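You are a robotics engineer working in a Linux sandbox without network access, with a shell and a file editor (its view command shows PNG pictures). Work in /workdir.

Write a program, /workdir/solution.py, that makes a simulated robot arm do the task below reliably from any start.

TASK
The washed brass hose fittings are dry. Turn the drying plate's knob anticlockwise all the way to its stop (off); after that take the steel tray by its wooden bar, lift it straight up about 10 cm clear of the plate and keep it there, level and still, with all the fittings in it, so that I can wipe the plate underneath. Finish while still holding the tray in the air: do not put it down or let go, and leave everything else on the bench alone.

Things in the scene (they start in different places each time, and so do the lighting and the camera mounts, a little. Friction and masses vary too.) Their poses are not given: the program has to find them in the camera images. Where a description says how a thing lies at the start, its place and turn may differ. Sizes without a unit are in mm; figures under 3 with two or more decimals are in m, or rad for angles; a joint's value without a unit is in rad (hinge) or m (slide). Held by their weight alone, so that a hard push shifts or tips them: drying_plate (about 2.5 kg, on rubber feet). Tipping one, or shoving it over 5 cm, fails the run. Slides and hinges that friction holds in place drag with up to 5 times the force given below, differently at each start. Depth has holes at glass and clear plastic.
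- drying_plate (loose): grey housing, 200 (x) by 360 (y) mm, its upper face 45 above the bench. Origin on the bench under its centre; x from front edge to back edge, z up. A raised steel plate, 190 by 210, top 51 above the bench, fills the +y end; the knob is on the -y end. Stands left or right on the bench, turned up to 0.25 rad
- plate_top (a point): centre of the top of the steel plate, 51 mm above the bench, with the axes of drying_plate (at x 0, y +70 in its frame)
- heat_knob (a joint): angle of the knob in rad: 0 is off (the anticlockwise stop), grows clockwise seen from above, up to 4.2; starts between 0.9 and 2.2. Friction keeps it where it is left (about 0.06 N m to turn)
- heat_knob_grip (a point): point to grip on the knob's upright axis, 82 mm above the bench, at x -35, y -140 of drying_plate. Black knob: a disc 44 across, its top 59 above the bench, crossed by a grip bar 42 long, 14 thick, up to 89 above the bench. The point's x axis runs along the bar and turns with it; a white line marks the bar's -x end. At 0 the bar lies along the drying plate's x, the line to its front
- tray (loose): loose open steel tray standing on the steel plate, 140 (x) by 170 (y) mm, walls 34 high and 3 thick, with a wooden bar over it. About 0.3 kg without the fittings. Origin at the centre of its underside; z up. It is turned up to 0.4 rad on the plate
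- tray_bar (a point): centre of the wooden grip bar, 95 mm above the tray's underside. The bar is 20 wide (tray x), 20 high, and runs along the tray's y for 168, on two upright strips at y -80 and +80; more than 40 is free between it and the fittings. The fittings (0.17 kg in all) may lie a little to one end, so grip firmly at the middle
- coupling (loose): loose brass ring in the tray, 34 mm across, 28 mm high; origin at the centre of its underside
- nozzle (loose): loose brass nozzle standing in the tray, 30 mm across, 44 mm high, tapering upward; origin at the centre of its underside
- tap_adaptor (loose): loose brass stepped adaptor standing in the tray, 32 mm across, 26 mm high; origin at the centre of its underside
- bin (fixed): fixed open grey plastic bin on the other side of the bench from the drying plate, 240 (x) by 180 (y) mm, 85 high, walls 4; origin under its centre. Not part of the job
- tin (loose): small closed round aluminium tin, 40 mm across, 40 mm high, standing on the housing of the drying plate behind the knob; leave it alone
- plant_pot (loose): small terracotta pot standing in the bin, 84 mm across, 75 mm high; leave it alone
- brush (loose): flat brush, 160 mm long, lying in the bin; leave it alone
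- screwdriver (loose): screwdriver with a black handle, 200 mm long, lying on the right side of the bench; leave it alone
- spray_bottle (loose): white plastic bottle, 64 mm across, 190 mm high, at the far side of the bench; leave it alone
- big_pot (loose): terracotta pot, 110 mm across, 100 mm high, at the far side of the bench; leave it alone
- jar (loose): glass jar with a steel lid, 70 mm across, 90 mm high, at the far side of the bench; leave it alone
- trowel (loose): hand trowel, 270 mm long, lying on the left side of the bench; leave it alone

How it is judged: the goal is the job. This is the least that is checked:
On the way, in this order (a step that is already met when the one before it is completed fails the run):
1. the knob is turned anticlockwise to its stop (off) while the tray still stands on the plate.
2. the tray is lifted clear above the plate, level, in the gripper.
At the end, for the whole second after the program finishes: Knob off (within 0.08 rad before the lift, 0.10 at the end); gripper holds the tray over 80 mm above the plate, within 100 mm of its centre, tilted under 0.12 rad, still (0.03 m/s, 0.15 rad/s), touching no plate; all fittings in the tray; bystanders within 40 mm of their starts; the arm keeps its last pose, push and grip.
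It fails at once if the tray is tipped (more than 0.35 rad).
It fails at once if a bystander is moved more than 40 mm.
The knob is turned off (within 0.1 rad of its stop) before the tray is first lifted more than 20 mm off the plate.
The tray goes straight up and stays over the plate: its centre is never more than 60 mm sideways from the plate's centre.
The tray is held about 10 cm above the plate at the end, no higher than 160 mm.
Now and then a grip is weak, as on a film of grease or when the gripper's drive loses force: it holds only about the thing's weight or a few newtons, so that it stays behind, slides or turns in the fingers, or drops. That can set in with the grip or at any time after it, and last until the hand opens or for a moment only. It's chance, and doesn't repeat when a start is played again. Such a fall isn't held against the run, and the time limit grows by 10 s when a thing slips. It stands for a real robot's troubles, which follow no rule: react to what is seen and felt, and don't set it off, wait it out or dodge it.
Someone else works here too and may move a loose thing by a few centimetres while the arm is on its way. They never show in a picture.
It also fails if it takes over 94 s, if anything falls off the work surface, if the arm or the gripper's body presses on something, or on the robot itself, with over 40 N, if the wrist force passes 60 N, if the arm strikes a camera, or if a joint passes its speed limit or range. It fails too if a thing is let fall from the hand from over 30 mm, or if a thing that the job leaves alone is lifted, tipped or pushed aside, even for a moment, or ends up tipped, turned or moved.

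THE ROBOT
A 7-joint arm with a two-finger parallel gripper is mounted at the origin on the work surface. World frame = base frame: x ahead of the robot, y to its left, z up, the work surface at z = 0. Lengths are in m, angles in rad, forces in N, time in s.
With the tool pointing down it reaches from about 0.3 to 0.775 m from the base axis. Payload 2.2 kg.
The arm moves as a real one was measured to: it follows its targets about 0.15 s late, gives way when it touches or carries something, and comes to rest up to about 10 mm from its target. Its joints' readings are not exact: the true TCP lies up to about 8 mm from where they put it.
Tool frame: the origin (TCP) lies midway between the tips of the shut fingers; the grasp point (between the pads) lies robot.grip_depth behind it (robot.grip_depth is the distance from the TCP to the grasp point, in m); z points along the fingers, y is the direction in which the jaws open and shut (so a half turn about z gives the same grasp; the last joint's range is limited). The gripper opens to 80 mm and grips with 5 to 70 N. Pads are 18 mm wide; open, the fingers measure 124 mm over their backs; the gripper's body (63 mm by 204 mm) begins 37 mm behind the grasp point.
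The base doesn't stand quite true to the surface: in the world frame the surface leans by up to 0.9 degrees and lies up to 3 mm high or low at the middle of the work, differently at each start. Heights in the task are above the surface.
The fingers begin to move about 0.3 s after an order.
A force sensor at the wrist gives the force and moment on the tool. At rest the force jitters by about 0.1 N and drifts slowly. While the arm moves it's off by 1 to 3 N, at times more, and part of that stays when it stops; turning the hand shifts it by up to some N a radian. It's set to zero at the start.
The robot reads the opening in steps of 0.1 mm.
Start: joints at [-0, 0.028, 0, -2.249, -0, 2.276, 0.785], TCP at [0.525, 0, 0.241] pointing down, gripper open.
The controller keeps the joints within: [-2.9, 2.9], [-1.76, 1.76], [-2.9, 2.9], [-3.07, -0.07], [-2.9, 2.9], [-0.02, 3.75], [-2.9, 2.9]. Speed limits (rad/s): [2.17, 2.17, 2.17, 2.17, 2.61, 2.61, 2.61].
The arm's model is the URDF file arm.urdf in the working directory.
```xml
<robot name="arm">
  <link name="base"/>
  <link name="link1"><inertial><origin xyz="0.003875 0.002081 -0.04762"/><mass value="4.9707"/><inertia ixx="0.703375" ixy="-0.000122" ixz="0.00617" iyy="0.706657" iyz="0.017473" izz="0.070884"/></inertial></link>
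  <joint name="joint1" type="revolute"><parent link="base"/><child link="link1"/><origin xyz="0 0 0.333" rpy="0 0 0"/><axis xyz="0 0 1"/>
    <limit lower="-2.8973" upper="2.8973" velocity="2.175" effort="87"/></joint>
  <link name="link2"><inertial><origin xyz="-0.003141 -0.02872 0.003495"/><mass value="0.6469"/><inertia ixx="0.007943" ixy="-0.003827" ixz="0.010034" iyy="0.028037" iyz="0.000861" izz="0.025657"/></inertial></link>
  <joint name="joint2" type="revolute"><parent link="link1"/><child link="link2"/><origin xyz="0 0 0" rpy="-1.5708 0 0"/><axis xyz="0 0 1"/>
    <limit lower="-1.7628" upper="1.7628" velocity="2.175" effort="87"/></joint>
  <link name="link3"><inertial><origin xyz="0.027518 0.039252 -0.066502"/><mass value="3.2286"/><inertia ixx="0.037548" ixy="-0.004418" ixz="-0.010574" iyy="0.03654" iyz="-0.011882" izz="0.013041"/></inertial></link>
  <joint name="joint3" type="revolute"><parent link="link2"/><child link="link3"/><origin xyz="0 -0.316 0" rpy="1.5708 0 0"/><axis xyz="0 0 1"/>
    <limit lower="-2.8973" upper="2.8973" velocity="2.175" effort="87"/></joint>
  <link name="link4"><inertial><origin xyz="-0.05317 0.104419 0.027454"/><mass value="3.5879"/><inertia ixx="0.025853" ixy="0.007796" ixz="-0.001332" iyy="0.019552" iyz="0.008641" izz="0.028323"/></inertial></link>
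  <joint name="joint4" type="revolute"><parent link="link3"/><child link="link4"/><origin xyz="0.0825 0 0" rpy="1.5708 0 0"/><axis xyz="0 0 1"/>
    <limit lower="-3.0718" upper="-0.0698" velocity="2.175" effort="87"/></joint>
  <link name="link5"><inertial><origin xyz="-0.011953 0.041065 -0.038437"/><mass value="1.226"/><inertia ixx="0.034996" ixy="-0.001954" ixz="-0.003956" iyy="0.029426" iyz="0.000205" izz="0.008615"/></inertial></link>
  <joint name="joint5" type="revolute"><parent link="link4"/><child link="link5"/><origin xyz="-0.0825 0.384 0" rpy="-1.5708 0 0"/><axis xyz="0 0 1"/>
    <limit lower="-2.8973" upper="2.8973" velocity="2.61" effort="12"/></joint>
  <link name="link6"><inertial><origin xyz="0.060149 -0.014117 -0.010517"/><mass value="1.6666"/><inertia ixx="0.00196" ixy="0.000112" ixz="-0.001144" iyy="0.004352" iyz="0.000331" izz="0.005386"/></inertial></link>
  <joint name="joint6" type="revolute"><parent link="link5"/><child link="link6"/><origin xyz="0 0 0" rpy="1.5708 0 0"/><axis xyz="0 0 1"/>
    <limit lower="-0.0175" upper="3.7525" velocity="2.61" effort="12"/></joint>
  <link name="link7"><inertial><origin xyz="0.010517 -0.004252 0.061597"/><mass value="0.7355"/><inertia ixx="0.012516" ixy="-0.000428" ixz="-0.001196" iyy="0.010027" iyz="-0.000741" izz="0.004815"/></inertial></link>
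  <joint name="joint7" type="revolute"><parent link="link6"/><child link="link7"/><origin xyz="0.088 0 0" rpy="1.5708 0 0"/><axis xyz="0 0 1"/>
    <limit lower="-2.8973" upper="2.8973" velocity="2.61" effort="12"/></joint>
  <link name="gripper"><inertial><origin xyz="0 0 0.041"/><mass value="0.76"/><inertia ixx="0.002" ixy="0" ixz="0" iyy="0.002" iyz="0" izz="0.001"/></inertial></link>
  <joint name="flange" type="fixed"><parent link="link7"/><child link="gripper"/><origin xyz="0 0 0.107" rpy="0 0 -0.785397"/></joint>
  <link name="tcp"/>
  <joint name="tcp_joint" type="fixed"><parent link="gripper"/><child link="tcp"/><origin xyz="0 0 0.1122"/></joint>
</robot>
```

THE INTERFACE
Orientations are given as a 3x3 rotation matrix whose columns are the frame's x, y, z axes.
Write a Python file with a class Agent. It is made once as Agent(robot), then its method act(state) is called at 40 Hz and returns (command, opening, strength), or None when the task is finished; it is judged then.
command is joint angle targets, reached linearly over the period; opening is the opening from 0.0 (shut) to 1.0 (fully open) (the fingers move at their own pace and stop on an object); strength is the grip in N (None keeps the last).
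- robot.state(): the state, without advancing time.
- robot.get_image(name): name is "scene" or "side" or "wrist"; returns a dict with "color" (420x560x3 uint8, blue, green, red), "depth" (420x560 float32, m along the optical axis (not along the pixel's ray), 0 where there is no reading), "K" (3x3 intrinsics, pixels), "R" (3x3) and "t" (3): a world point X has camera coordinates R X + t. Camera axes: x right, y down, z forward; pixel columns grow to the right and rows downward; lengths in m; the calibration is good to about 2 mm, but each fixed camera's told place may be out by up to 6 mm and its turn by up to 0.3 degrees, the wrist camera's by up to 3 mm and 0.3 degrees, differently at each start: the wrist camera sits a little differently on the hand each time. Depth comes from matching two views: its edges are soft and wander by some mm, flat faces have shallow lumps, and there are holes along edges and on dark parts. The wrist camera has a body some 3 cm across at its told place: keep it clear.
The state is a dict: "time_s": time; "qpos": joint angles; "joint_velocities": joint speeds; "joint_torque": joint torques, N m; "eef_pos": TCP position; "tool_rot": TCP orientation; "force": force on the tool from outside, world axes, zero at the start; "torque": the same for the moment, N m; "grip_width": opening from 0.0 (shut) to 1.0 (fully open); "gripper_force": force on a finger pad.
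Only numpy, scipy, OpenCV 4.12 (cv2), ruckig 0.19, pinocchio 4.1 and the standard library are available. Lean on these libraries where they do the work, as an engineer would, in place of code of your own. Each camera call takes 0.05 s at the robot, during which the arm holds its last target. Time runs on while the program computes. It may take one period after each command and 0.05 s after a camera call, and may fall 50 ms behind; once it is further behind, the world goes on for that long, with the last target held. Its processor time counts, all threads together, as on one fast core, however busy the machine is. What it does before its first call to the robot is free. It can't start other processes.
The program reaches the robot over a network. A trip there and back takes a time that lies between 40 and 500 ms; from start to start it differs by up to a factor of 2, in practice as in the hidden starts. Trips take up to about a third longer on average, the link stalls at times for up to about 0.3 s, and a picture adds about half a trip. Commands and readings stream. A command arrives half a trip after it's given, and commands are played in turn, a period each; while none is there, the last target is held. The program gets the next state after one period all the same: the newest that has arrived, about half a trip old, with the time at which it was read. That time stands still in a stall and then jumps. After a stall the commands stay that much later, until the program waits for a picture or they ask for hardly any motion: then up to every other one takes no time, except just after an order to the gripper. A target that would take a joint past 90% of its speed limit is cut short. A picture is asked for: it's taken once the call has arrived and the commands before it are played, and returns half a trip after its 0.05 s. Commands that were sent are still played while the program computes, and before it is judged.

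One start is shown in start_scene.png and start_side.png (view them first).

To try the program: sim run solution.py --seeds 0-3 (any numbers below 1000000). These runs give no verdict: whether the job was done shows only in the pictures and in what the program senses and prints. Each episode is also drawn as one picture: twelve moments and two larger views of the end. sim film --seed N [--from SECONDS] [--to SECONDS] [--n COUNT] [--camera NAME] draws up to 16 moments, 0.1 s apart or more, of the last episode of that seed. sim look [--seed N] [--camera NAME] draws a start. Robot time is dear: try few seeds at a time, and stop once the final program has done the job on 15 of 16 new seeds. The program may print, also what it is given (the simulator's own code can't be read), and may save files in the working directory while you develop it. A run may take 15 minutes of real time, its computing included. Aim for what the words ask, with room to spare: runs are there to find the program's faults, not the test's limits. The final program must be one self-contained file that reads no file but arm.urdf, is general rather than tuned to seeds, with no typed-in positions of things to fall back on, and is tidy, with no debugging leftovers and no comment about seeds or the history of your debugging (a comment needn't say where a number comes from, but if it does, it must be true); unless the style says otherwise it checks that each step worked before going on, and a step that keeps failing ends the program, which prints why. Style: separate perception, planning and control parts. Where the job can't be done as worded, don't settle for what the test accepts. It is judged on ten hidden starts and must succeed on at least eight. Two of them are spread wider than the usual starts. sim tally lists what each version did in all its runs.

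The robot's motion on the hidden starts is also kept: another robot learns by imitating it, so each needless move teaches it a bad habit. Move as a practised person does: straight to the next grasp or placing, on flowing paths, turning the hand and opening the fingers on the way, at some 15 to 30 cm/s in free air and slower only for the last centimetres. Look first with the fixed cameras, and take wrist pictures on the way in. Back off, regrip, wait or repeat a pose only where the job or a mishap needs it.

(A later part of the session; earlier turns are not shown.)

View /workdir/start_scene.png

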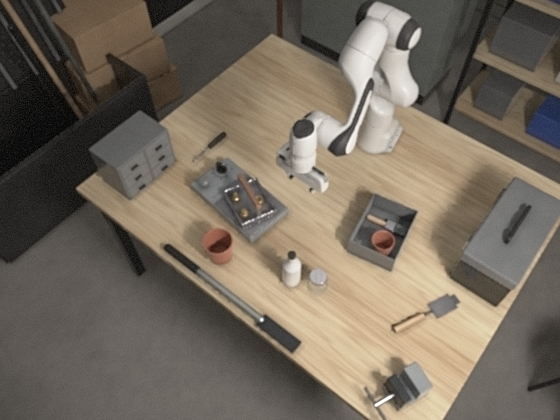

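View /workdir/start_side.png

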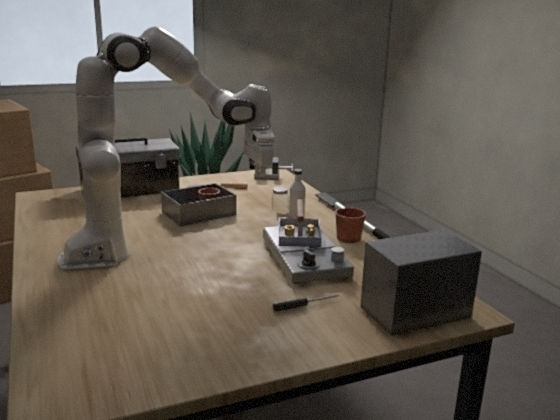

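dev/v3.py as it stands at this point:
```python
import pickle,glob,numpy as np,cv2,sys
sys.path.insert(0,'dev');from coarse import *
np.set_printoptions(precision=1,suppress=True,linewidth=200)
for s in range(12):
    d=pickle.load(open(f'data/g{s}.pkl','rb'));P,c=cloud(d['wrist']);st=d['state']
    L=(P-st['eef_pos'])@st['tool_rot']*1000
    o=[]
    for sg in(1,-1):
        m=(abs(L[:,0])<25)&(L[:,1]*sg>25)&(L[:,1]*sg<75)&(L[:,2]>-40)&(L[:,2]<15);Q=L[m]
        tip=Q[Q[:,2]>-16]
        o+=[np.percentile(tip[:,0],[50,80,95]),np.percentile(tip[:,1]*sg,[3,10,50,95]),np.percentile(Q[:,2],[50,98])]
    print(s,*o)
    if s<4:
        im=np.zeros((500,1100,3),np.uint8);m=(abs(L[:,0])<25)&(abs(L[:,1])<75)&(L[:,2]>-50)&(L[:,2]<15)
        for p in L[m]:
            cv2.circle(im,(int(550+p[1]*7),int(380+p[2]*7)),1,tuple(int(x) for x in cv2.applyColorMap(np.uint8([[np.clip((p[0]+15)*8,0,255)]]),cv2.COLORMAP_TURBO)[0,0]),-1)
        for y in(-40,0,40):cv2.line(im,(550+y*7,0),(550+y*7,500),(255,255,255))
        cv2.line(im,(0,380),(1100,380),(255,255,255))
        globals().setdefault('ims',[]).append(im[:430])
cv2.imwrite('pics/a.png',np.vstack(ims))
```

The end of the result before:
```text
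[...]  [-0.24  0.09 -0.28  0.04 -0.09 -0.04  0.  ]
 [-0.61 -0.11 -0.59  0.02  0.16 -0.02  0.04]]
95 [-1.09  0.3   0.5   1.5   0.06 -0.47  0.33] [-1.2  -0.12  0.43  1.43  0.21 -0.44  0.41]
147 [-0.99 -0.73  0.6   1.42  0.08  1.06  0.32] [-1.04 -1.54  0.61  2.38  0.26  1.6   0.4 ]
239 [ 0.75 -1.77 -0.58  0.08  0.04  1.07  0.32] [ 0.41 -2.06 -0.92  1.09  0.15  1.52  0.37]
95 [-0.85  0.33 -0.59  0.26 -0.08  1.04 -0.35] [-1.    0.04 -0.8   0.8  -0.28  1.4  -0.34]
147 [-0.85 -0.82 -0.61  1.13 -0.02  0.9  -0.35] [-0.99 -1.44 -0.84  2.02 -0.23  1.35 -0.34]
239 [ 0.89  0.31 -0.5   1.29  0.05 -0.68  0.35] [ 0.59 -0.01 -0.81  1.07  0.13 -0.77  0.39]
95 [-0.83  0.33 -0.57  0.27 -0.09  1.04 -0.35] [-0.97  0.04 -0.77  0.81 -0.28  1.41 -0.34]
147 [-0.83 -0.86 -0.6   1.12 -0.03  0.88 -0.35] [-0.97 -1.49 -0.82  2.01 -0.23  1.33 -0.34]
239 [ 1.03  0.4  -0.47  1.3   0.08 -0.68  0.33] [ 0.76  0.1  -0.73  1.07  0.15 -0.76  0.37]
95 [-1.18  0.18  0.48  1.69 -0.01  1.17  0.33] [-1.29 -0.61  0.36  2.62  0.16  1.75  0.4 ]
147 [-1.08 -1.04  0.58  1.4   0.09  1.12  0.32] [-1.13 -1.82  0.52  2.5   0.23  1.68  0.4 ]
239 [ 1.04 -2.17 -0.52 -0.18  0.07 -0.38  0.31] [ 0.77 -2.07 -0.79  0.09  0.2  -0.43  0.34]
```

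```bash
cd /workdir; cat > solution.py <<'E'
"""Turn the drying plate's knob off, then lift the tray by its bar and hold it above the plate.

Perception finds things in depth pictures, planning turns them into hand paths, control plays the
paths and watches the senses, and Agent strings the steps together. The hand always points down,
so a hand pose is (x, y, z, yaw) of the TCP, yaw being the heading of the tool's x axis.
"""
from dataclasses import dataclass

import cv2
import numpy as np
import pinocchio as pin
import ruckig
from scipy.interpolate import BPoly
from scipy.optimize import least_squares

cv2.setNumThreads(1)

PERIOD = 0.025

# Things, in m and rad. Places are in the drying plate's frame, heights above the bench.
HOUSING_HALF = np.array([0.100, 0.180])
HOUSING_TOP = 0.045
STEEL_CENTRE = np.array([0.0, 0.070])
KNOB_PLACE = np.array([-0.035, -0.140])
KNOB_LENGTH, KNOB_WIDTH, KNOB_TOP = 0.042, 0.014, 0.089
KNOB_START_RANGE = (0.9, 2.2)
KNOB_TRAVEL = 4.2
BAR_LENGTH, BAR_WIDTH, BAR_TOP = 0.168, 0.020, 0.156
TRAY_WEIGHT = 4.6

# The gripper.
FULL_OPENING = 0.080
PAD_WIDTH = 0.018


class StepFailed(Exception):
    """A step could not be done; the message says why."""


def rot2(yaw):
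    return np.array([[np.cos(yaw), -np.sin(yaw)], [np.sin(yaw), np.cos(yaw)]])


def heading(yaw):
    return np.array([np.cos(yaw), np.sin(yaw)])


def wrap(angle, period=2 * np.pi):
    return (angle + period / 2) % period - period / 2


# ------------------------------------------------------------------------------------ perception

@dataclass
class Plate:
    """The drying plate: centre, turn and the world height of the bench under it."""
    xy: np.ndarray
    yaw: float
    bench: float

    def to_world(self, place):
        return self.xy + place @ rot2(self.yaw).T

    def to_local(self, xy):
        return (xy - self.xy) @ rot2(self.yaw)


@dataclass
class Bar:
    """A level grip bar: centre, heading of its long axis and world height of its top."""
    xy: np.ndarray
    yaw: float
    top: float


def back_project(image):
    """World point of every pixel; NaN where the depth has a hole."""
    depth, K = image["depth"], image["K"]
    v, u = np.indices(depth.shape, dtype=np.float32)
    z = np.where(depth > 0, depth, np.nan)
    points = np.dstack([(u - K[0, 2]) / K[0, 0] * z, (v - K[1, 2]) / K[1, 1] * z, z])
    return (points - image["t"]) @ image["R"]


def fit_level(points, height, bands):
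    """Plane z = a x + b y + c of a nearly level face near `height`, or None if too little shows."""
    design = np.c_[points[:, :2], np.ones(len(points))]
    plane = np.array([0.0, 0.0, height])
    for band in bands:
        near = np.abs(points[:, 2] - design @ plane) < band
        if near.sum() < 50:
            return None
        plane = np.linalg.lstsq(design[near], points[near, 2], rcond=None)[0]
    return plane


def level_at(plane, xy):
    return xy @ plane[:2] + plane[2]


def outline_distance(local):
    """Signed distance from the housing's outline (negative inside) of places in its frame."""
    return np.max(np.abs(local) - HOUSING_HALF, axis=-1)


def principal_heading(xy):
    axis = np.linalg.eigh(np.cov(xy.T))[1][:, 1]
    return np.arctan2(axis[1], axis[0])


def fit_strip(xy):
    """Narrowest strip round the points: its heading and its (low, high) extents along and across."""
    xy = xy[::max(1, len(xy) // 1500)]
    yaw = principal_heading(xy)
    for span in (0.4, 0.04):
        yaws = yaw + np.linspace(-span, span, 21)
        low, high = np.percentile(xy @ heading(yaws + np.pi / 2), (2, 98), axis=0)
        yaw = yaws[np.argmin(high - low)]
    along, across = np.percentile(xy @ rot2(yaw), (0.5, 99.5), axis=0).T
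    return yaw, along, across


def blobs(mask, min_pixels):
    """Connected regions of a mask, largest first, with pinholes and stray pixels removed."""
    kernel = np.ones((3, 3), np.uint8)
    clean = cv2.morphologyEx(mask.astype(np.uint8), cv2.MORPH_CLOSE, kernel)
    clean = cv2.morphologyEx(clean, cv2.MORPH_OPEN, kernel)
    _, labels, stats, _ = cv2.connectedComponentsWithStats(clean)
    areas = stats[1:, cv2.CC_STAT_AREA]
    return [(labels == i + 1) & mask for i in np.argsort(-areas) if areas[i] >= min_pixels]


class Survey:
    """Rough places of the plate, knob and tray from the fixed cameras."""

    LOW, HIGH = np.array([0.15, -0.70]), np.array([0.95, 0.70])
    CELL = 0.005
    MIN_MATCH = 0.45

    def __init__(self, images):
        clouds, planes = [], []
        for image in images:
            points = back_project(image).reshape(-1, 3)
            points = points[np.all((points > [*self.LOW, -0.05]) & (points < [*self.HIGH, 0.2]), axis=1)]
            plane = fit_level(points[::7], 0.0, (0.025, 0.012, 0.006))
            if plane is not None:
                points[:, 2] -= level_at(plane, points[:, :2])
                clouds.append(points)
                planes.append(plane)
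        if not clouds:
            raise StepFailed("the fixed cameras do not see the bench")
        self.points = np.vstack(clouds)
        self.bench = np.mean(planes, axis=0)

    def plate(self):
        """Match the housing's footprint against a map of housing-high and bench-high cells."""
        evidence = self._occupied(0.034, 0.064) - self._occupied(-0.02, 0.015)
        ticks = np.arange(-46, 47) * self.CELL
        grid = np.dstack(np.meshgrid(ticks, ticks, indexing="ij"))

        def match(yaw):
            distance = outline_distance(grid @ rot2(yaw))
            kernel = np.clip(-2 * distance / self.CELL, -1, 1) * (distance < 0.02)
            score = cv2.filter2D(evidence, -1, kernel, borderType=cv2.BORDER_CONSTANT) / np.sum(kernel > 0)
            return score.max(), yaw, np.unravel_index(score.argmax(), score.shape)

        rough = max(map(match, np.arange(-0.7, 0.71, 0.1)))[1]
        score, yaw, cell = max(map(match, rough + np.linspace(-0.06, 0.06, 7)))
        if score < self.MIN_MATCH:
            return None
        xy = self.LOW + (np.array(cell) + 0.5) * self.CELL
        return Plate(xy, yaw, level_at(self.bench, xy))

    def knob_angle(self, plate):
        """Rough angle of the knob; the middle of its start range if too little of it shows."""
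        local = plate.to_local(self.points[:, :2])
        top = (np.linalg.norm(local - KNOB_PLACE, axis=1) < 0.035) & (self.points[:, 2] > KNOB_TOP - 0.015)
        if top.sum() < 20:
            return np.mean(KNOB_START_RANGE)
        return np.clip(-principal_heading(local[top]) % np.pi, *KNOB_START_RANGE)

    def tray_on_plate(self, plate):
        """Place and heading of the tray's bar in the plate's frame; centred if the bar is hidden."""
        local = plate.to_local(self.points[:, :2])
        near = np.linalg.norm(local - STEEL_CENTRE, axis=1) < 0.12
        bar = local[near & (np.abs(self.points[:, 2] - BAR_TOP + 0.005) < 0.015)]
        if len(bar) > 40:
            yaw, along, across = fit_strip(bar)
            if abs(np.ptp(along) - BAR_LENGTH) < 0.03 and np.ptp(across) < 2.5 * BAR_WIDTH:
                return rot2(yaw) @ [along.mean(), across.mean()], yaw
        return STEEL_CENTRE, np.pi / 2

    def _occupied(self, low, high):
        band = self.points[(self.points[:, 2] > low) & (self.points[:, 2] < high)]
        shape = np.round((self.HIGH - self.LOW) / self.CELL).astype(int)
        counts = np.histogram2d(band[:, 0], band[:, 1], shape, np.c_[self.LOW, self.HIGH])[0]
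        return (counts > 0).astype(np.float32)


class WristMount:
    """Where the wrist camera sits on the hand, corrected by where it sees the open finger pads."""

    def __init__(self, image, state):
        tcp, tool = state["eef_pos"], state["tool_rot"]
        self.rotation = image["R"] @ tool
        self.translation = image["R"] @ tcp + image["t"]
        x, y, z = ((back_project(image) - tcp) @ tool).reshape(-1, 3).T
        pads = (np.abs(x) < 0.025) & (np.abs(np.abs(y) - 0.05) < 0.025) & (np.abs(z + 0.006) < 0.010)
        left, right = pads & (y > 0), pads & (y < 0)
        self.error = np.zeros(3)
        if min(left.sum(), right.sum()) > 100:
            front = np.percentile(x[pads], 80) - PAD_WIDTH / 2
            middle = (np.percentile(y[left], 10) + np.percentile(y[right], 90)) / 2
            self.error[:2] = np.clip([front, middle], -0.004, 0.004)


class WristView:
    """One wrist picture as points in the world and in the tool's frame, less the fingers."""

    def __init__(self, image, mount, opening):
        self.image = image
        tool = image["R"].T @ mount.rotation
        tcp = image["R"].T @ (mount.translation - image["t"])
        self.shift = tool @ mount.error
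        self.world = back_project(image) - self.shift
        self.in_hand = (self.world - tcp) @ tool
        x, y, z = np.moveaxis(self.in_hand, -1, 0)
        self.fingers = (np.abs(x) < 0.016) & (np.abs(y) > opening / 2 - 0.004) & (np.abs(y) < 0.075) & (z < 0.004)
        self.world[self.fingers] = np.nan

    def knob(self, plate):
        """The knob's grip bar, the knob's angle and the plate's refined pose, or None."""
        xy = self.world[..., :2]
        reach = np.linalg.norm(xy - plate.to_world(KNOB_PLACE), axis=-1)
        deck = fit_level(self.world[reach < 0.09][::10], plate.bench + HOUSING_TOP, (0.014, 0.005, 0.002))
        if deck is None:
            return None
        height = self.world[..., 2] - level_at(deck, xy) + HOUSING_TOP
        for blob in blobs((reach < 0.09) & (np.abs(height - KNOB_TOP) < 0.005), 150):
            yaw, along, across = fit_strip(xy[blob])
            if abs(np.ptp(along) - KNOB_LENGTH) < 0.008 and abs(np.ptp(across) - KNOB_WIDTH) < 0.006:
                centre = rot2(yaw) @ [along.mean(), across.mean()]
                bench = level_at(deck, centre) - HOUSING_TOP
                bar = Bar(centre, yaw, bench + KNOB_TOP)
                plate = self._fit_plate(centre, plate.yaw, bench, height)
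                return bar, self._knob_angle(bar, plate), plate
        return None

    def tray_bar(self, plate):
        """The wooden bar of the tray standing on the plate, or None."""
        xy, z = self.world[..., :2], self.world[..., 2]
        near = np.linalg.norm(xy - plate.to_world(STEEL_CENTRE), axis=-1) < 0.16
        high = near & (np.abs(z - plate.bench - BAR_TOP) < 0.02)
        if high.sum() < 500:
            return None
        top = np.median(z[high])
        for blob in blobs(near & (np.abs(z - top) < 0.005), 500):
            yaw, along, across = fit_strip(xy[blob])
            if abs(np.ptp(across) - BAR_WIDTH) > 0.007 or not 0.4 < np.ptp(along) / BAR_LENGTH < 1.1:
                continue
            middle = along.mean()
            if np.ptp(along) < BAR_LENGTH - 0.008:
                # One end is hidden or out of the picture: measure from the end that shows.
                beyond = [np.r_[rot2(yaw) @ [s, across.mean()], top] for s in along + [-0.005, 0.005]]
                shows = [self._sees_past(point) for point in beyond]
                if shows[0] == shows[1]:
                    continue
                middle = along[0] + BAR_LENGTH / 2 if shows[0] else along[1] - BAR_LENGTH / 2
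            return Bar(rot2(yaw) @ [middle, across.mean()], yaw, top)
        return None

    def bar_in_hand(self):
        """How far the held bar's top is behind the fingertips and the bar's tilt in the hand, or None."""
        x, y, z = self.in_hand.reshape(-1, 3).T
        top = (x > 0.018) & (x < 0.070) & (np.abs(y) < 0.006) & (z > -0.045) & (z < 0.025)
        if top.sum() < 300:
            return None
        fit = least_squares(lambda p: p[0] + p[1] * x[top][::5] - z[top][::5], [np.median(z[top]), 0.0],
                            loss="cauchy", f_scale=0.001)
        return -fit.x[0], np.arctan(fit.x[1])

    def _fit_plate(self, knob_xy, yaw, bench, height):
        """Fit the housing's outline to the edge where its upper face drops to the bench."""
        def plate_at(p):
            return Plate(knob_xy + p[:2] - rot2(p[2]) @ KNOB_PLACE, p[2], bench)

        drop = cv2.dilate((height < HOUSING_TOP - 0.006).astype(np.uint8), np.ones((5, 5), np.uint8))
        edge = self.world[(drop > 0) & (np.abs(height - HOUSING_TOP) < 0.002)][:, :2]
        fit = np.array([0.0, 0.0, yaw])
        edge = edge[np.abs(outline_distance(plate_at(fit).to_local(edge))) < 0.025]
        if len(edge) > 100:
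            for scale in (0.005, 0.001):
                fit = least_squares(lambda p: np.r_[outline_distance(plate_at(p).to_local(edge)), p[:2]],
                                    fit, loss="cauchy", f_scale=scale).x
        return plate_at(fit)

    def _knob_angle(self, bar, plate):
        """The bar gives the angle but for a half turn, which the white line settles."""
        angle = wrap(plate.yaw - bar.yaw - 1.2, np.pi) + 1.2
        grey = cv2.cvtColor(self.image["color"], cv2.COLOR_BGR2GRAY)

        def line_contrast(end):
            along, across = np.meshgrid(end * np.linspace(0.008, 0.016, 9), np.linspace(-0.004, 0.004, 17))
            xy = bar.xy + np.dstack([along, across]) @ rot2(plate.yaw - angle).T
            u, v = self._pixel(np.dstack([xy, np.full(along.shape, bar.top)]))
            profile = cv2.remap(grey, u.astype(np.float32), v.astype(np.float32), cv2.INTER_LINEAR).mean(axis=1)
            return profile.max() - np.median(profile)

        reversed_line = line_contrast(+1) > 3 * line_contrast(-1) + 15
        return angle + np.pi if reversed_line and angle + np.pi < KNOB_TRAVEL + 0.1 else angle

    def _pixel(self, points):
        rays = ((points + self.shift) @ self.image["R"].T + self.image["t"]) @ self.image["K"].T
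        return rays[..., 0] / rays[..., 2], rays[..., 1] / rays[..., 2]

    def _sees_past(self, point):
        """Whether the camera sees something well below the point when it looks at it."""
        u, v = (int(c) for c in self._pixel(point))
        rows, columns = self.fingers.shape
        if not (3 <= u < columns - 3 and 3 <= v < rows - 3):
            return False
        return np.mean(self.world[v - 3:v + 4, u - 3:u + 4, 2] < point[2] - 0.015) > 0.5


# -------------------------------------------------------------------------------------- planning

WRIST_LIMIT = 2.82          # how far the last joint is used
TURN_RADIUS = 0.16          # m of path that one rad of hand turn counts as
FREE_SPEED, NEAR_SPEED = 0.28, 0.12
LOOK_CLEARANCE = 0.048      # fingertips above a bar's top for the picture on the way in
TRAVEL_CLEARANCE = 0.070    # height above the tray's bar that arcs over it are drawn towards
KNOB_REACH = 0.018          # fingertips below the top of the knob's bar when gripping it
BAR_REACH = 0.020           # the same for the tray's bar
LIFT = 0.105
STOP_PRESS = 0.04           # how far the hand is sent past the knob's stop


def yaw_window(xy):
    """The hand headings that the last joint allows above a place."""
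    middle = np.arctan2(xy[1], xy[0]) + np.pi / 4
    return middle - WRIST_LIMIT, middle + WRIST_LIMIT


def grip_yaw(xy, bar_yaw, hand_yaw, room_back=0.0, room_on=0.0):
    """The nearest heading along a bar that leaves the wrist room to turn back and on (anticlockwise).

    If none does, the one that lacks least.
    """
    low, high = yaw_window(xy)
    yaws = [yaw for yaw in wrap(bar_yaw, np.pi) + np.pi * np.arange(-2, 3) if low <= yaw <= high]
    return min(yaws, key=lambda yaw: (max(0.0, low + room_back - yaw, yaw + room_on - high), abs(yaw - hand_yaw)))


def at_height(pose, z):
    return np.array([pose[0], pose[1], z, pose[3]])


def arc_over(start, goal, z):
    """Bezier points of a path that stays up near height z until it comes down on the goal.

    From lower down it first rises straight, so that the hand is clear before it swings.
    """
    rise = [at_height(start, (start[2] + z) / 2), at_height(start, z)] if start[2] < z - 0.03 else []
    return [start, *rise, at_height(goal, z), goal]


def drop_onto(start, goal):
    """Bezier points of a short descent that lines up early and ends straight down."""
    return [start, at_height(goal, 0.65 * start[2] + 0.35 * goal[2]),
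            at_height(goal, 0.35 * start[2] + 0.65 * goal[2]), goal]


def timed(length, speed, acceleration, jerk):
    """Distances reached at each period of a jerk-limited move from rest to rest."""
    request, trajectory = ruckig.InputParameter(1), ruckig.Trajectory(1)
    request.target_position = [length]
    request.max_velocity, request.max_acceleration, request.max_jerk = [speed], [acceleration], [jerk]
    ruckig.Ruckig(1).calculate(request, trajectory)
    times = np.arange(PERIOD, trajectory.duration + PERIOD, PERIOD)
    return np.array([trajectory.at_time(min(t, trajectory.duration))[0][0] for t in times])


def path(points, speed, acceleration=0.7):
    """Hand poses, one per period, along the Bezier curve of the given poses."""
    curve = BPoly(np.array(points)[:, None, :], [0, 1])
    u = np.linspace(0, 1, 200)
    steps = np.diff(curve(u), axis=0) * [1, 1, 1, TURN_RADIUS]
    distance = np.r_[0, np.cumsum(np.linalg.norm(steps, axis=1))]
    if distance[-1] < 1e-5:
        return np.array(points[-1:])
    return curve(np.interp(timed(distance[-1], speed, acceleration, 5 * acceleration), distance, u))


def knob_turn(start, offset, turn):
    """Hand poses that turn the knob and slow down into the end; `offset` is from its axis to the TCP."""
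    angles = timed(turn, 1.4, 3.0, 10.0)
    return np.array([start + np.r_[rot2(a) @ offset - offset, 0.0, a] for a in angles])


# --------------------------------------------------------------------------------------- control

class Arm:
    """Streams hand poses as joint targets. Its motions are generators that yield once a period."""

    # The arm acts as springs on its joints and on its flange, working against joint friction.
    JOINT_SPRINGS = np.diag([40.0, 30.0, 50.0, 25.0, 35.0, 25.0, 10.0])
    FLANGE_SPRINGS = np.diag([730.0] * 3 + [14.0] * 3)
    FRICTION = np.array([0.8, 1.0, 0.0, 0.65, 0.0, 0.8, 0.3])
    MOVING_JOINTS = [0, 1, 3, 4, 5, 6]

    def __init__(self, robot):
        self.robot = robot
        self.model = pin.buildModelFromUrdf("arm.urdf")
        self.data = self.model.createData()
        self.tcp, self.flange = self.model.getFrameId("tcp"), self.model.getFrameId("gripper")
        self.state = self.pose = self.joints = self.target = None
        self.slide = np.zeros(7)    # which way each joint last moved, from -1 to 1
        self.load = 0.0
        self.opening, self.strength = FULL_OPENING, 40.0
        self.round_trip = 0.0

    def update(self, state):
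        self.state = state
        if self.pose is None:
            self.joints, self.target = state["qpos"].copy(), state["qpos"].copy()
            self.pose = np.r_[state["eef_pos"], np.arctan2(state["tool_rot"][1, 0], state["tool_rot"][0, 0])]

    def command(self):
        return self.target, self.opening / FULL_OPENING, self.strength

    @property
    def time(self):
        return self.state["time_s"]

    @property
    def width(self):
        return self.state["grip_width"] * FULL_OPENING

    @property
    def measured(self):
        tool = self.state["tool_rot"]
        return np.r_[self.state["eef_pos"], self.pose[3] + wrap(np.arctan2(tool[1, 0], tool[0, 0]) - self.pose[3])]

    def picture(self, camera):
        image = self.robot.get_image(camera)
        self.state = self.robot.state()
        return image

    def go(self, pose):
        """Aim at a pose, leading each joint by what friction and the load would hold it back."""
        c, s = heading(pose[3])
        tool = np.array([[c, s, 0.0], [s, -c, 0.0], [0.0, 0.0, -1.0]])
        q = self.joints.copy()
        for _ in range(3):
            jacobian = self._jacobian(q, self.tcp)
            now = pin.updateFramePlacement(self.model, self.data, self.tcp)
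            error = np.r_[pose[:3] - now.translation, pin.log3(tool @ now.rotation.T)]
            q[self.MOVING_JOINTS] += np.linalg.solve(jacobian[:, self.MOVING_JOINTS], error)
        if (np.any(q < self.model.lowerPositionLimit + 0.03) or np.any(q > self.model.upperPositionLimit - 0.03)
                or np.abs(q - self.joints).max() > 0.1):
            raise StepFailed(f"the hand cannot reach {np.round(pose, 3)}")
        self.slide = np.clip(self.slide + np.clip((q - self.joints) / 0.005, -0.2, 0.2), -1, 1)
        jacobian = self._jacobian(q, self.flange)
        stiffness = self.JOINT_SPRINGS + jacobian.T @ self.FLANGE_SPRINGS @ jacobian
        self.target = q + np.linalg.solve(stiffness, self.FRICTION * self.slide + jacobian[2] * self.load)
        self.pose, self.joints = np.array(pose), q

    def follow(self, poses, alarm=None):
        """Play the poses. If `alarm` reports trouble, brake along them and return its report."""
        for i, pose in enumerate(poses):
            trouble = alarm and alarm()
            if trouble:
                for step in np.cumsum([0.8, 0.6, 0.4, 0.2]) + i - 1:
                    self.go(np.array([np.interp(step, np.arange(len(poses)), axis) for axis in poses.T]))
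                    yield
                return trouble
            self.go(pose)
            yield
        return None

    def move(self, points, speed, alarm=None):
        return (yield from self.follow(path([self.pose, *points], speed), alarm))

    def wait(self, done, timeout):
        """Hold still until `done` reports something, and return that; None after the timeout."""
        end = self.time + timeout + self.round_trip
        while self.time < end:
            report = done()
            if report:
                return report
            yield
        return None

    def at_rest(self):
        """A test that is true once the commands given so far have been carried out."""
        earliest = self.time + self.round_trip
        return lambda: (self.time > earliest and np.abs(self.state["joint_velocities"]).max() < 0.03)

    def pushed(self, limit):
        """An alarm for the wrist force changing by more than `limit` from now."""
        before = self.state["force"].copy()
        return lambda: "the hand met something" if np.linalg.norm(self.state["force"] - before) > limit else None

    def grip(self, strength, thickness, meanwhile=()):
        """Shut the fingers while playing the poses `meanwhile`; true if they stop at `thickness`."""
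        self.opening, self.strength = 0.0, strength
        start, readings = self.width, {}

        def stopped():
            readings[self.time] = self.width
            earlier = [width for time, width in readings.items() if time < self.time - 0.06]
            return earlier and self.width < start - 0.002 and earlier[-1] - self.width < 0.0003

        yield from self.follow(meanwhile)
        yield from self.wait(stopped, 2.0)
        return abs(self.width - thickness) < 0.003

    def release(self, opening):
        """Open the fingers and wait until they have let go."""
        free = min(self.width + 0.003, opening - 0.002)
        self.opening, self.load = opening, 0.0
        if not (yield from self.wait(lambda: self.width > free, 2.0)):
            raise StepFailed("the fingers do not open")

    def _jacobian(self, q, frame):
        return pin.computeFrameJacobian(self.model, self.data, q, frame, pin.LOCAL_WORLD_ALIGNED)


# ------------------------------------------------------------------------------------------ task

class Agent:
    ATTEMPTS = 5
    KNOB_OPENING, KNOB_STRENGTH = 0.050, 40.0
    BAR_OPENING, BAR_STRENGTH = 0.064, 70.0
    CONTACT_FORCE = 9.0

    def __init__(self, robot):
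        self.arm = Arm(robot)
        self.plate = self.mount = None
        self.steps = self.job()

    def act(self, state):
        self.arm.update(state)
        try:
            next(self.steps)
        except StopIteration:
            return None
        except StepFailed as failure:
            print(f"Giving up: {failure}.")
            return None
        return self.arm.command()

    def job(self):
        knob_angle, (tray_place, tray_yaw) = self.survey()
        yield from self.approach_knob(knob_angle)
        yield from self.persist("turning the knob off", self.turn_knob_off)
        yield from self.approach_tray(self.plate.to_world(tray_place), self.plate.yaw + tray_yaw)
        yield from self.persist("lifting the tray", self.lift_tray)

    def persist(self, name, attempt):
        """Repeat an attempt, which returns its trouble or None, until it works."""
        for _ in range(self.ATTEMPTS):
            trouble = yield from attempt()
            if not trouble:
                return
            print(f"{self.arm.time:.1f} s, {name}: {trouble}.")
        raise StepFailed(f"{name} failed {self.ATTEMPTS} times")

    def survey(self):
        """Find the plate; return the knob's rough angle and the tray's rough pose on the plate."""
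        arm = self.arm
        for _ in range(self.ATTEMPTS):
            survey = Survey([arm.picture("scene"), arm.picture("side")])
            self.plate = survey.plate()
            if self.plate:
                break
        else:
            raise StepFailed("the fixed cameras do not show the drying plate")
        found = survey.knob_angle(self.plate), survey.tray_on_plate(self.plate)
        self.mount = WristMount(arm.picture("wrist"), arm.state)
        return found

    def look(self):
        return WristView(self.arm.picture("wrist"), self.mount, self.arm.width)

    def rise_to(self, z):
        yield from self.arm.move([at_height(self.arm.pose, max(z, self.arm.pose[2]))], FREE_SPEED)

    def travel_to(self, goal):
        arm = self.arm
        points = arc_over(arm.pose, goal, self.plate.bench + BAR_TOP + TRAVEL_CLEARANCE)
        trouble = yield from arm.follow(path(points, FREE_SPEED), arm.pushed(2.5 * self.CONTACT_FORCE))
        if trouble:
            raise StepFailed(f"{trouble} on its way")

    def reach(self, find_grip, depth, tolerance):
        """Bring the open fingers round a bar, checking on arrival that it is still there.

        `find_grip` takes a picture and gives the grip pose, which lies `depth` below the bar's top.
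        Returns (grip pose, None), or (None, trouble) with the hand backed off for a new look.
        """
        arm = self.arm
        blocked = None
        for _ in range(3):
            goal = find_grip()
            if goal is None:
                yield from self.rise_to(min(arm.pose[2] + 0.05, self.plate.bench + BAR_TOP + 0.12))
                return None, "it does not show in the wrist picture"
            miss = goal - arm.measured
            lined_up = np.linalg.norm(miss[:2]) < tolerance and abs(miss[3]) < 0.12
            if lined_up and miss[2] > -0.012 and not (blocked and blocked()):
                return goal, None
            above = goal[2] + depth + 0.015
            if arm.pose[2] < above:
                yield from self.rise_to(above + 0.01)
            blocked = arm.pushed(self.CONTACT_FORCE)
            yield from arm.follow(path(drop_onto(arm.pose, goal), NEAR_SPEED), blocked)
        yield from self.rise_to(goal[2] + depth + LOOK_CLEARANCE)
        return None, "the fingers do not get round it"

    def close_on(self, goal, strength, thickness):
        """Grip a bar, taking out the last millimetres of sideways error while the fingers close."""
        arm = self.arm
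        miss = goal - arm.measured
        trim = path([arm.pose, at_height(arm.pose + miss, goal[2])], NEAR_SPEED)
        return (yield from arm.grip(strength, thickness, trim))

    # The knob.

    def approach_knob(self, angle):
        xy = self.plate.to_world(KNOB_PLACE)
        slack = KNOB_START_RANGE[1] + 0.1 - angle
        yaw = grip_yaw(xy, self.plate.yaw - angle, self.arm.pose[3], min(slack, 0.5), angle + 0.1)
        self.arm.opening = self.KNOB_OPENING
        yield from self.travel_to(np.r_[xy, self.plate.bench + KNOB_TOP + LOOK_CLEARANCE, yaw])

    def turn_knob_off(self):
        arm = self.arm
        to_stop = 0.0

        def find_grip():
            nonlocal to_stop
            found = self.look().knob(self.plate)
            if found is None:
                return None
            bar, to_stop, self.plate = found
            yaw = grip_yaw(bar.xy, bar.yaw, arm.pose[3], room_on=to_stop + STOP_PRESS)
            return np.r_[bar.xy, bar.top - KNOB_REACH, yaw]

        goal, trouble = yield from self.reach(find_grip, KNOB_REACH, 0.008)
        if trouble:
            return trouble
        if (yield from self.close_on(goal, self.KNOB_STRENGTH, KNOB_WIDTH)):
            trouble = yield from self.turn_to_stop(goal[:2], goal[3] + to_stop)
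        else:
            trouble = f"the fingers stopped at {arm.width * 1000:.0f} mm"
        yield from arm.release(self.KNOB_OPENING if trouble else self.BAR_OPENING)
        if trouble:
            yield from arm.wait(lambda: arm.width > self.KNOB_OPENING - 0.003, 1.0)
        return trouble

    def turn_to_stop(self, axis, stop_yaw):
        """Turn the gripped knob until the wrist feels the stop where the plate's pose says it is."""
        arm = self.arm
        seated, pushed = arm.width, arm.pushed(2 * self.CONTACT_FORCE)
        idle_torque, start_yaw = arm.state["torque"][2], arm.measured[3]
        drags = []

        def resistance():
            return idle_torque - arm.state["torque"][2]

        def still_to_turn():
            """The knob lags the hand by the angle at which it holds the pads apart."""
            return stop_yaw - arm.measured[3] + max(arm.width - seated, 0.0) / PAD_WIDTH

        def at_stop():
            drag = np.median(drags) if len(drags) > 5 else 0.3
            return resistance() > drag + 0.15 and still_to_turn() < 0.05

        def alarm():
            if start_yaw + 0.1 < arm.measured[3] < stop_yaw - 0.1:
                drags.append(resistance())
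            if abs(arm.width - seated) > 0.004:
                return "the knob slipped in the fingers"
            if resistance() > 1.5:
                return "the knob jams"
            return pushed()

        for press in (STOP_PRESS, 2 * STOP_PRESS, 3 * STOP_PRESS):
            end_yaw = min(stop_yaw + press, yaw_window(axis)[1])
            if end_yaw <= arm.pose[3]:
                continue
            along = heading(arm.measured[3])
            offset = along * (along @ (arm.measured[:2] - axis))
            trouble = yield from arm.follow(knob_turn(arm.pose, offset, end_yaw - arm.pose[3]), alarm)
            if not trouble:
                rested = arm.at_rest()
                yield from arm.wait(lambda: at_stop() or alarm() or rested(), 1.5)
                trouble = alarm()
            if at_stop():
                print(f"{arm.time:.1f} s: the knob is at its stop ({resistance():.2f} N m).")
                return None
            if trouble:
                return trouble
        return "the stop was not reached"

    # The tray.

    def approach_tray(self, xy, bar_yaw):
        yaw = grip_yaw(xy, bar_yaw, self.arm.pose[3], 0.3, 0.3)
        yield from self.travel_to(np.r_[xy, self.plate.bench + BAR_TOP + LOOK_CLEARANCE, yaw])

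    def lift_tray(self):
        arm = self.arm

        def find_grip():
            bar = self.look().tray_bar(self.plate)
            return bar and np.r_[bar.xy, bar.top - BAR_REACH, grip_yaw(bar.xy, bar.yaw, arm.pose[3])]

        goal, trouble = yield from self.reach(find_grip, BAR_REACH, 0.012)
        if trouble:
            return trouble
        if (yield from self.close_on(goal, self.BAR_STRENGTH, BAR_WIDTH)):
            trouble = yield from self.raise_and_hold(goal[2])
        else:
            trouble = f"the fingers stopped at {arm.width * 1000:.0f} mm"
        if trouble:
            yield from self.let_go_of_tray(goal[2])
        return trouble

    def raise_and_hold(self, grip_z):
        """Lift the gripped tray straight up, and check that it hangs level and firm in the fingers."""
        arm = self.arm
        seated, pushed = arm.width, arm.pushed(3 * self.CONTACT_FORCE)

        def alarm():
            if abs(arm.width - seated) > 0.003:
                return "the bar slipped in the fingers"
            if arm.state["gripper_force"] < 0.3 * self.BAR_STRENGTH:
                return "the grip went weak"
            return pushed()

        def taking_the_weight(poses):
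            for pose in poses:
                arm.load = TRAY_WEIGHT * min(1.0, (pose[2] - grip_z) / 0.01)
                yield pose

        arm.load = TRAY_WEIGHT
        trouble = yield from arm.follow(path([arm.pose, at_height(arm.pose, grip_z + LIFT)], 0.15, 0.4), alarm)
        if trouble:
            return trouble
        previous = None
        for _ in range(4):
            seat = self.look().bar_in_hand()
            if alarm():
                return alarm()
            if seat is None:
                return "the bar is not in the hand"
            depth, tilt = seat
            if depth < BAR_REACH - 0.008 or abs(tilt) > 0.06:
                return f"the tray slid {(BAR_REACH - depth) * 1000:.0f} mm and turned {tilt:.2f} rad in the fingers"
            if previous and abs(depth - previous[0]) < 0.0007 and abs(tilt - previous[1]) < 0.01:
                height = arm.measured[2] - grip_z - (BAR_REACH - depth)
                print(f"{arm.time:.1f} s: the tray is held {height * 1000:.0f} mm above the plate.")
                return None
            previous = seat
            yield
        return "the tray keeps creeping in the fingers"

    def let_go_of_tray(self, grip_z):
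        """Set the tray down if it is still in the fingers, open them, and get ready to look again."""
        arm = self.arm
        if arm.width > BAR_WIDTH / 2:
            before = arm.state["force"][2]

            def landed():
                return arm.width < BAR_WIDTH / 2 or arm.state["force"][2] - before > TRAY_WEIGHT + 5.0

            arm.load = 0.0
            yield from arm.move([at_height(arm.pose, grip_z)], NEAR_SPEED, landed)
            yield from arm.wait(arm.at_rest(), 1.0)
        yield from arm.release(self.BAR_OPENING)
        yield from self.rise_to(grip_z + BAR_REACH + LOOK_CLEARANCE)
        yield from arm.wait(lambda: arm.width > self.BAR_OPENING - 0.003, 1.5)
E
python - <<'E'
import re
s=open('/workdir/solution.py').read()
a=s.index("        def taking_the_weight");b=s.index("        arm.load = TRAY_WEIGHT\n        trouble")
s=s[:a]+s[b:]
s=s.replace("""        self.load = 0.0
        self.opening,""","""        self.load = self.carried = 0.0   # weight in the hand, and how much of it is allowed for so far
        self.opening,""")
s=s.replace("""        jacobian = self._jacobian(q, self.flange)
""","""        self.carried += np.clip(self.load - self.carried, -0.5, 0.5)
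        jacobian = self._jacobian(q, self.flange)
""").replace("jacobian[2] * self.load","jacobian[2] * self.carried")
s=s.replace("""            survey = Survey([arm.picture("scene"), arm.picture("side")])
""","""            scene, asked = arm.picture("scene"), arm.time
            side = arm.picture("side")
            arm.round_trip = arm.time - asked
            survey = Survey([scene, side])
""")
open('/workdir/solution.py','w').write(s)
E
cat > dev/t1.py <<'E'
import pickle,glob,sys,time;sys.path.insert(0,'.')
from solution import *
np.set_printoptions(precision=4,suppress=True,linewidth=200)
ids={'374327':0,'364309':1,'376818':6,'387944':7}
for s in range(12):
    d=pickle.load(open(f'data/g{s}.pkl','rb'));t=time.process_time()
    S=Survey([d['scene'],d['side']]);p=S.plate();a=S.knob_angle(p);tr=S.tray_on_plate(p);m=WristMount(d['wrist'],d['state'])
    print(s,p.xy,'%.2f %.4f'%(p.yaw,p.bench),'knob %.2f'%a,tr[0],'%.2f'%wrap(tr[1]-np.pi/2,np.pi),m.error,'%.2f'%(time.process_time()-t))
    for k,v in ids.items():
        if v==s:
            log,pics,b=pickle.load(open(f'data/e_{k}.pkl','rb'))
            for n,im,st,i in pics:
                t=time.process_time();V=WristView(im,m,st['grip_width']*.08)
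                r=V.knob(p) if n[0]=='k' else V.tray_bar(p)
                print('    ',n,r,'%.3f'%(time.process_time()-t))
                if n[0]=='t' and r: print('        ',p.to_local(r.xy),wrap(r.yaw-p.yaw-np.pi/2,np.pi))
E
OMP_NUM_THREADS=1 OPENBLAS_NUM_THREADS=1 python dev/t1.py | sed 's/np.float64//g'
```

```text
0 [0.5625 0.1225] -0.22 0.0040 knob 2.00 [0.0164 0.0772] 0.24 [-0.0009  0.0009  0.    ] 0.14
     k0 (Bar(xy=array([ 0.5104, -0.0067]), yaw=(0.9831126664986501), top=(0.09740890759025958)), (1.929380891043872), Plate(xy=array([0.5809, 0.1252]), yaw=(-0.229099096047271), bench=(0.008408907590259584))) 0.048
     k1 (Bar(xy=array([ 0.5103, -0.0051]), yaw=(0.9620756384034916), top=(0.09729918533161303)), (1.953366805623382), Plate(xy=array([0.5802, 0.1262]), yaw=(-0.22615020956291962), bench=(0.008299185331613036))) 0.038
     t0 Bar(xy=array([0.6055, 0.1971]), yaw=(1.6214904482168475), top=(0.16701498211883953)) 0.022
         [0.0257 0.0822] 0.27069412142195093
     t1 Bar(xy=array([0.6055, 0.1971]), yaw=(1.6248190096077597), top=(0.1669679532111374)) 0.019
         [0.0257 0.0822] 0.2740226828128631
1 [ 0.4575 -0.2825] 0.20 -0.0037 knob 2.14 [-0.008   0.0829] -0.12 [-0.0005 -0.0022  0.    ] 0.11
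     k0 (Bar(xy=array([ 0.4549, -0.4325]), yaw=(1.3611164804587528), top=(0.09665034673598197)), (2.015032332120658), Plate(xy=array([ 0.4585, -0.2864]), yaw=(0.2345561589896176), bench=(0.007650346735981965))) 0.035
     k1 (Bar(xy=array([ 0.4551, -0.4317]), yaw=(1.3636160306635168), top=(0.09658626584434692)), (2.0887227885198687), Plate(xy=array([ 0.444 , -0.2774]), yaw=(0.3107461655935918), bench=(0.0075862658443469205))) 0.032
     t0 Bar(xy=array([ 0.4317, -0.2176]), yaw=(1.6669138284421456), top=(0.16270690467885948)) 0.020
         [-0.0124  0.0688] -0.10388249835275065
     t1 Bar(xy=array([ 0.4318, -0.2169]), yaw=(1.6661878662624303), top=(0.16285464540958705)) 0.017
         [-0.0122  0.0694] -0.1046084605324662
2 [0.5825 0.1075] -0.22 0.0033 knob 1.90 [0.0016 0.0716] 0.01 [-0.0017  0.0001  0.    ] 0.10
3 [ 0.5775 -0.2975] -0.00 -0.0093 knob 1.50 [-0.0138  0.0698] -0.04 [0.0009 0.     0.    ] 0.12
4 [0.5525 0.1075] -0.20 0.0044 knob 1.56 [0.   0.07] 0.00 [0.001  0.0001 0.    ] 0.11
5 [ 0.5275 -0.1925] -0.12 0.0008 knob 1.39 [0.0118 0.0756] -0.06 [0.0026 0.0005 0.    ] 0.11
6 [0.5525 0.1275] -0.06 0.0060 knob 1.30 [-0.0068  0.0623] -0.37 [0.0008 0.0007 0.    ] 0.11
     k0 (Bar(xy=array([ 0.5082, -0.0079]), yaw=(2.07093818153831), top=(0.09902075306765117)), (1.0230527752762908), Plate(xy=array([0.554 , 0.1334]), yaw=(-0.047601696775192534), bench=(0.01002075306765117))) 0.027
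     k1 (Bar(xy=array([ 0.5078, -0.0068]), yaw=(2.0685411800897597), top=(0.09889679770629711)), (1.0264424737677975), Plate(xy=array([0.5533, 0.1344]), yaw=(-0.04660899973223548), bench=(0.00989679770629711))) 0.029
     t0 Bar(xy=array([0.5471, 0.1917]), yaw=(1.13120094291795), top=(0.1662603304199514)) 0.020
         [-0.0092  0.0637] -0.3795953838769466
     t1 Bar(xy=array([0.5471, 0.1928]), yaw=(1.1227061935905442), top=(0.1661908152387573)) 0.018
         [-0.0093  0.0649] -0.38809013320435226
7 [ 0.4325 -0.2075] -0.12 -0.0008 knob 1.71 [-0.0042  0.0666] -0.35 [ 0.0004 -0.0011  0.    ] 0.11
     k0 (Bar(xy=array([ 0.3914, -0.3466]), yaw=(1.6286021112884952), top=(0.08985681120494399)), (1.3876763375540484), Plate(xy=array([ 0.4471, -0.2099]), yaw=(-0.1253142047472496), bench=(0.0008568112049439844))) 0.031
     k1 (Bar(xy=array([ 0.3919, -0.3458]), yaw=(1.6268890167577534), top=(0.08987734186549322)), (1.3902888899291568), Plate(xy=array([ 0.4468, -0.2103]), yaw=(-0.12441474690288318), bench=(0.0008773418654932225))) 0.026
     t0 Bar(xy=array([ 0.4532, -0.1482]), yaw=(1.2515548181822285), top=(0.15962570668081777)) 0.020
         [0.0134 0.0614] -0.19924150861266798
     t1 Bar(xy=array([ 0.4528, -0.1475]), yaw=(1.2575827779407707), top=(0.1596129767377371)) 0.019
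         [0.013 0.062] -0.19321354885412578
8 [0.4625 0.3325] 0.12 -0.0025 knob 2.05 [-0.0035  0.0644] -0.25 [-0.0001 -0.0015  0.    ] 0.12
9 [ 0.4925 -0.1225] 0.12 0.0004 knob 2.00 [0.   0.07] 0.00 [0.0006 0.001  0.    ] 0.11
10 [0.5725 0.1225] -0.18 0.0049 knob 1.92 [0.0119 0.0779] 0.07 [-0.0014 -0.002   0.    ] 0.11
11 [0.5375 0.2025] -0.24 0.0013 knob 1.49 [0.   0.07] 0.00 [-0.002   0.0004  0.    ] 0.11
```

```bash
cd /workdir; cat > dev/t2.py <<'E'
import pickle,glob,sys,time;sys.path.insert(0,'.')
from solution import *
ids={'374327':0,'364309':1,'376818':6,'387944':7}
rows=[]
for k,s in ids.items():
    d=pickle.load(open(f'data/g{s}.pkl','rb'))
    S=Survey([d['scene'],d['side']]);p=S.plate();m=WristMount(d['wrist'],d['state'])
    log,pics,b=pickle.load(open(f'data/e_{k}.pkl','rb'));row=[]
    for n,im,st,i in pics[:2]:
        V=WristView(im,m,st['grip_width']*.08);bar,a,q=V.knob(p)
        W=V.world.reshape(-1,3);W=W[np.isfinite(W[:,0])];W=W[np.argsort(W[:,2])]
        L=(W[:,:2]-bar.xy)@rot2(p.yaw)+KNOB_PLACE;h=W[:,2]-q.bench
        out=np.zeros((420,640,3),np.uint8);u=(320+L[:,0]*2500).astype(int);v=(400-(L[:,1]+.19)*2500).astype(int);ok=(u>=0)&(u<640)&(v>=0)&(v<420)
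        out[v[ok],u[ok]]=cv2.applyColorMap(np.clip((h[ok]-.033)/.024*255,0,255).astype(np.uint8)[:,None],cv2.COLORMAP_TURBO)[:,0]
        cv2.rectangle(out,(70,375),(570,-5),(255,255,255));row.append(out)
    rows.append(np.hstack(row))
cv2.imwrite('pics/a.png',np.vstack(rows))
E
python dev/t2.py
```

View /workdir/pics/a.png

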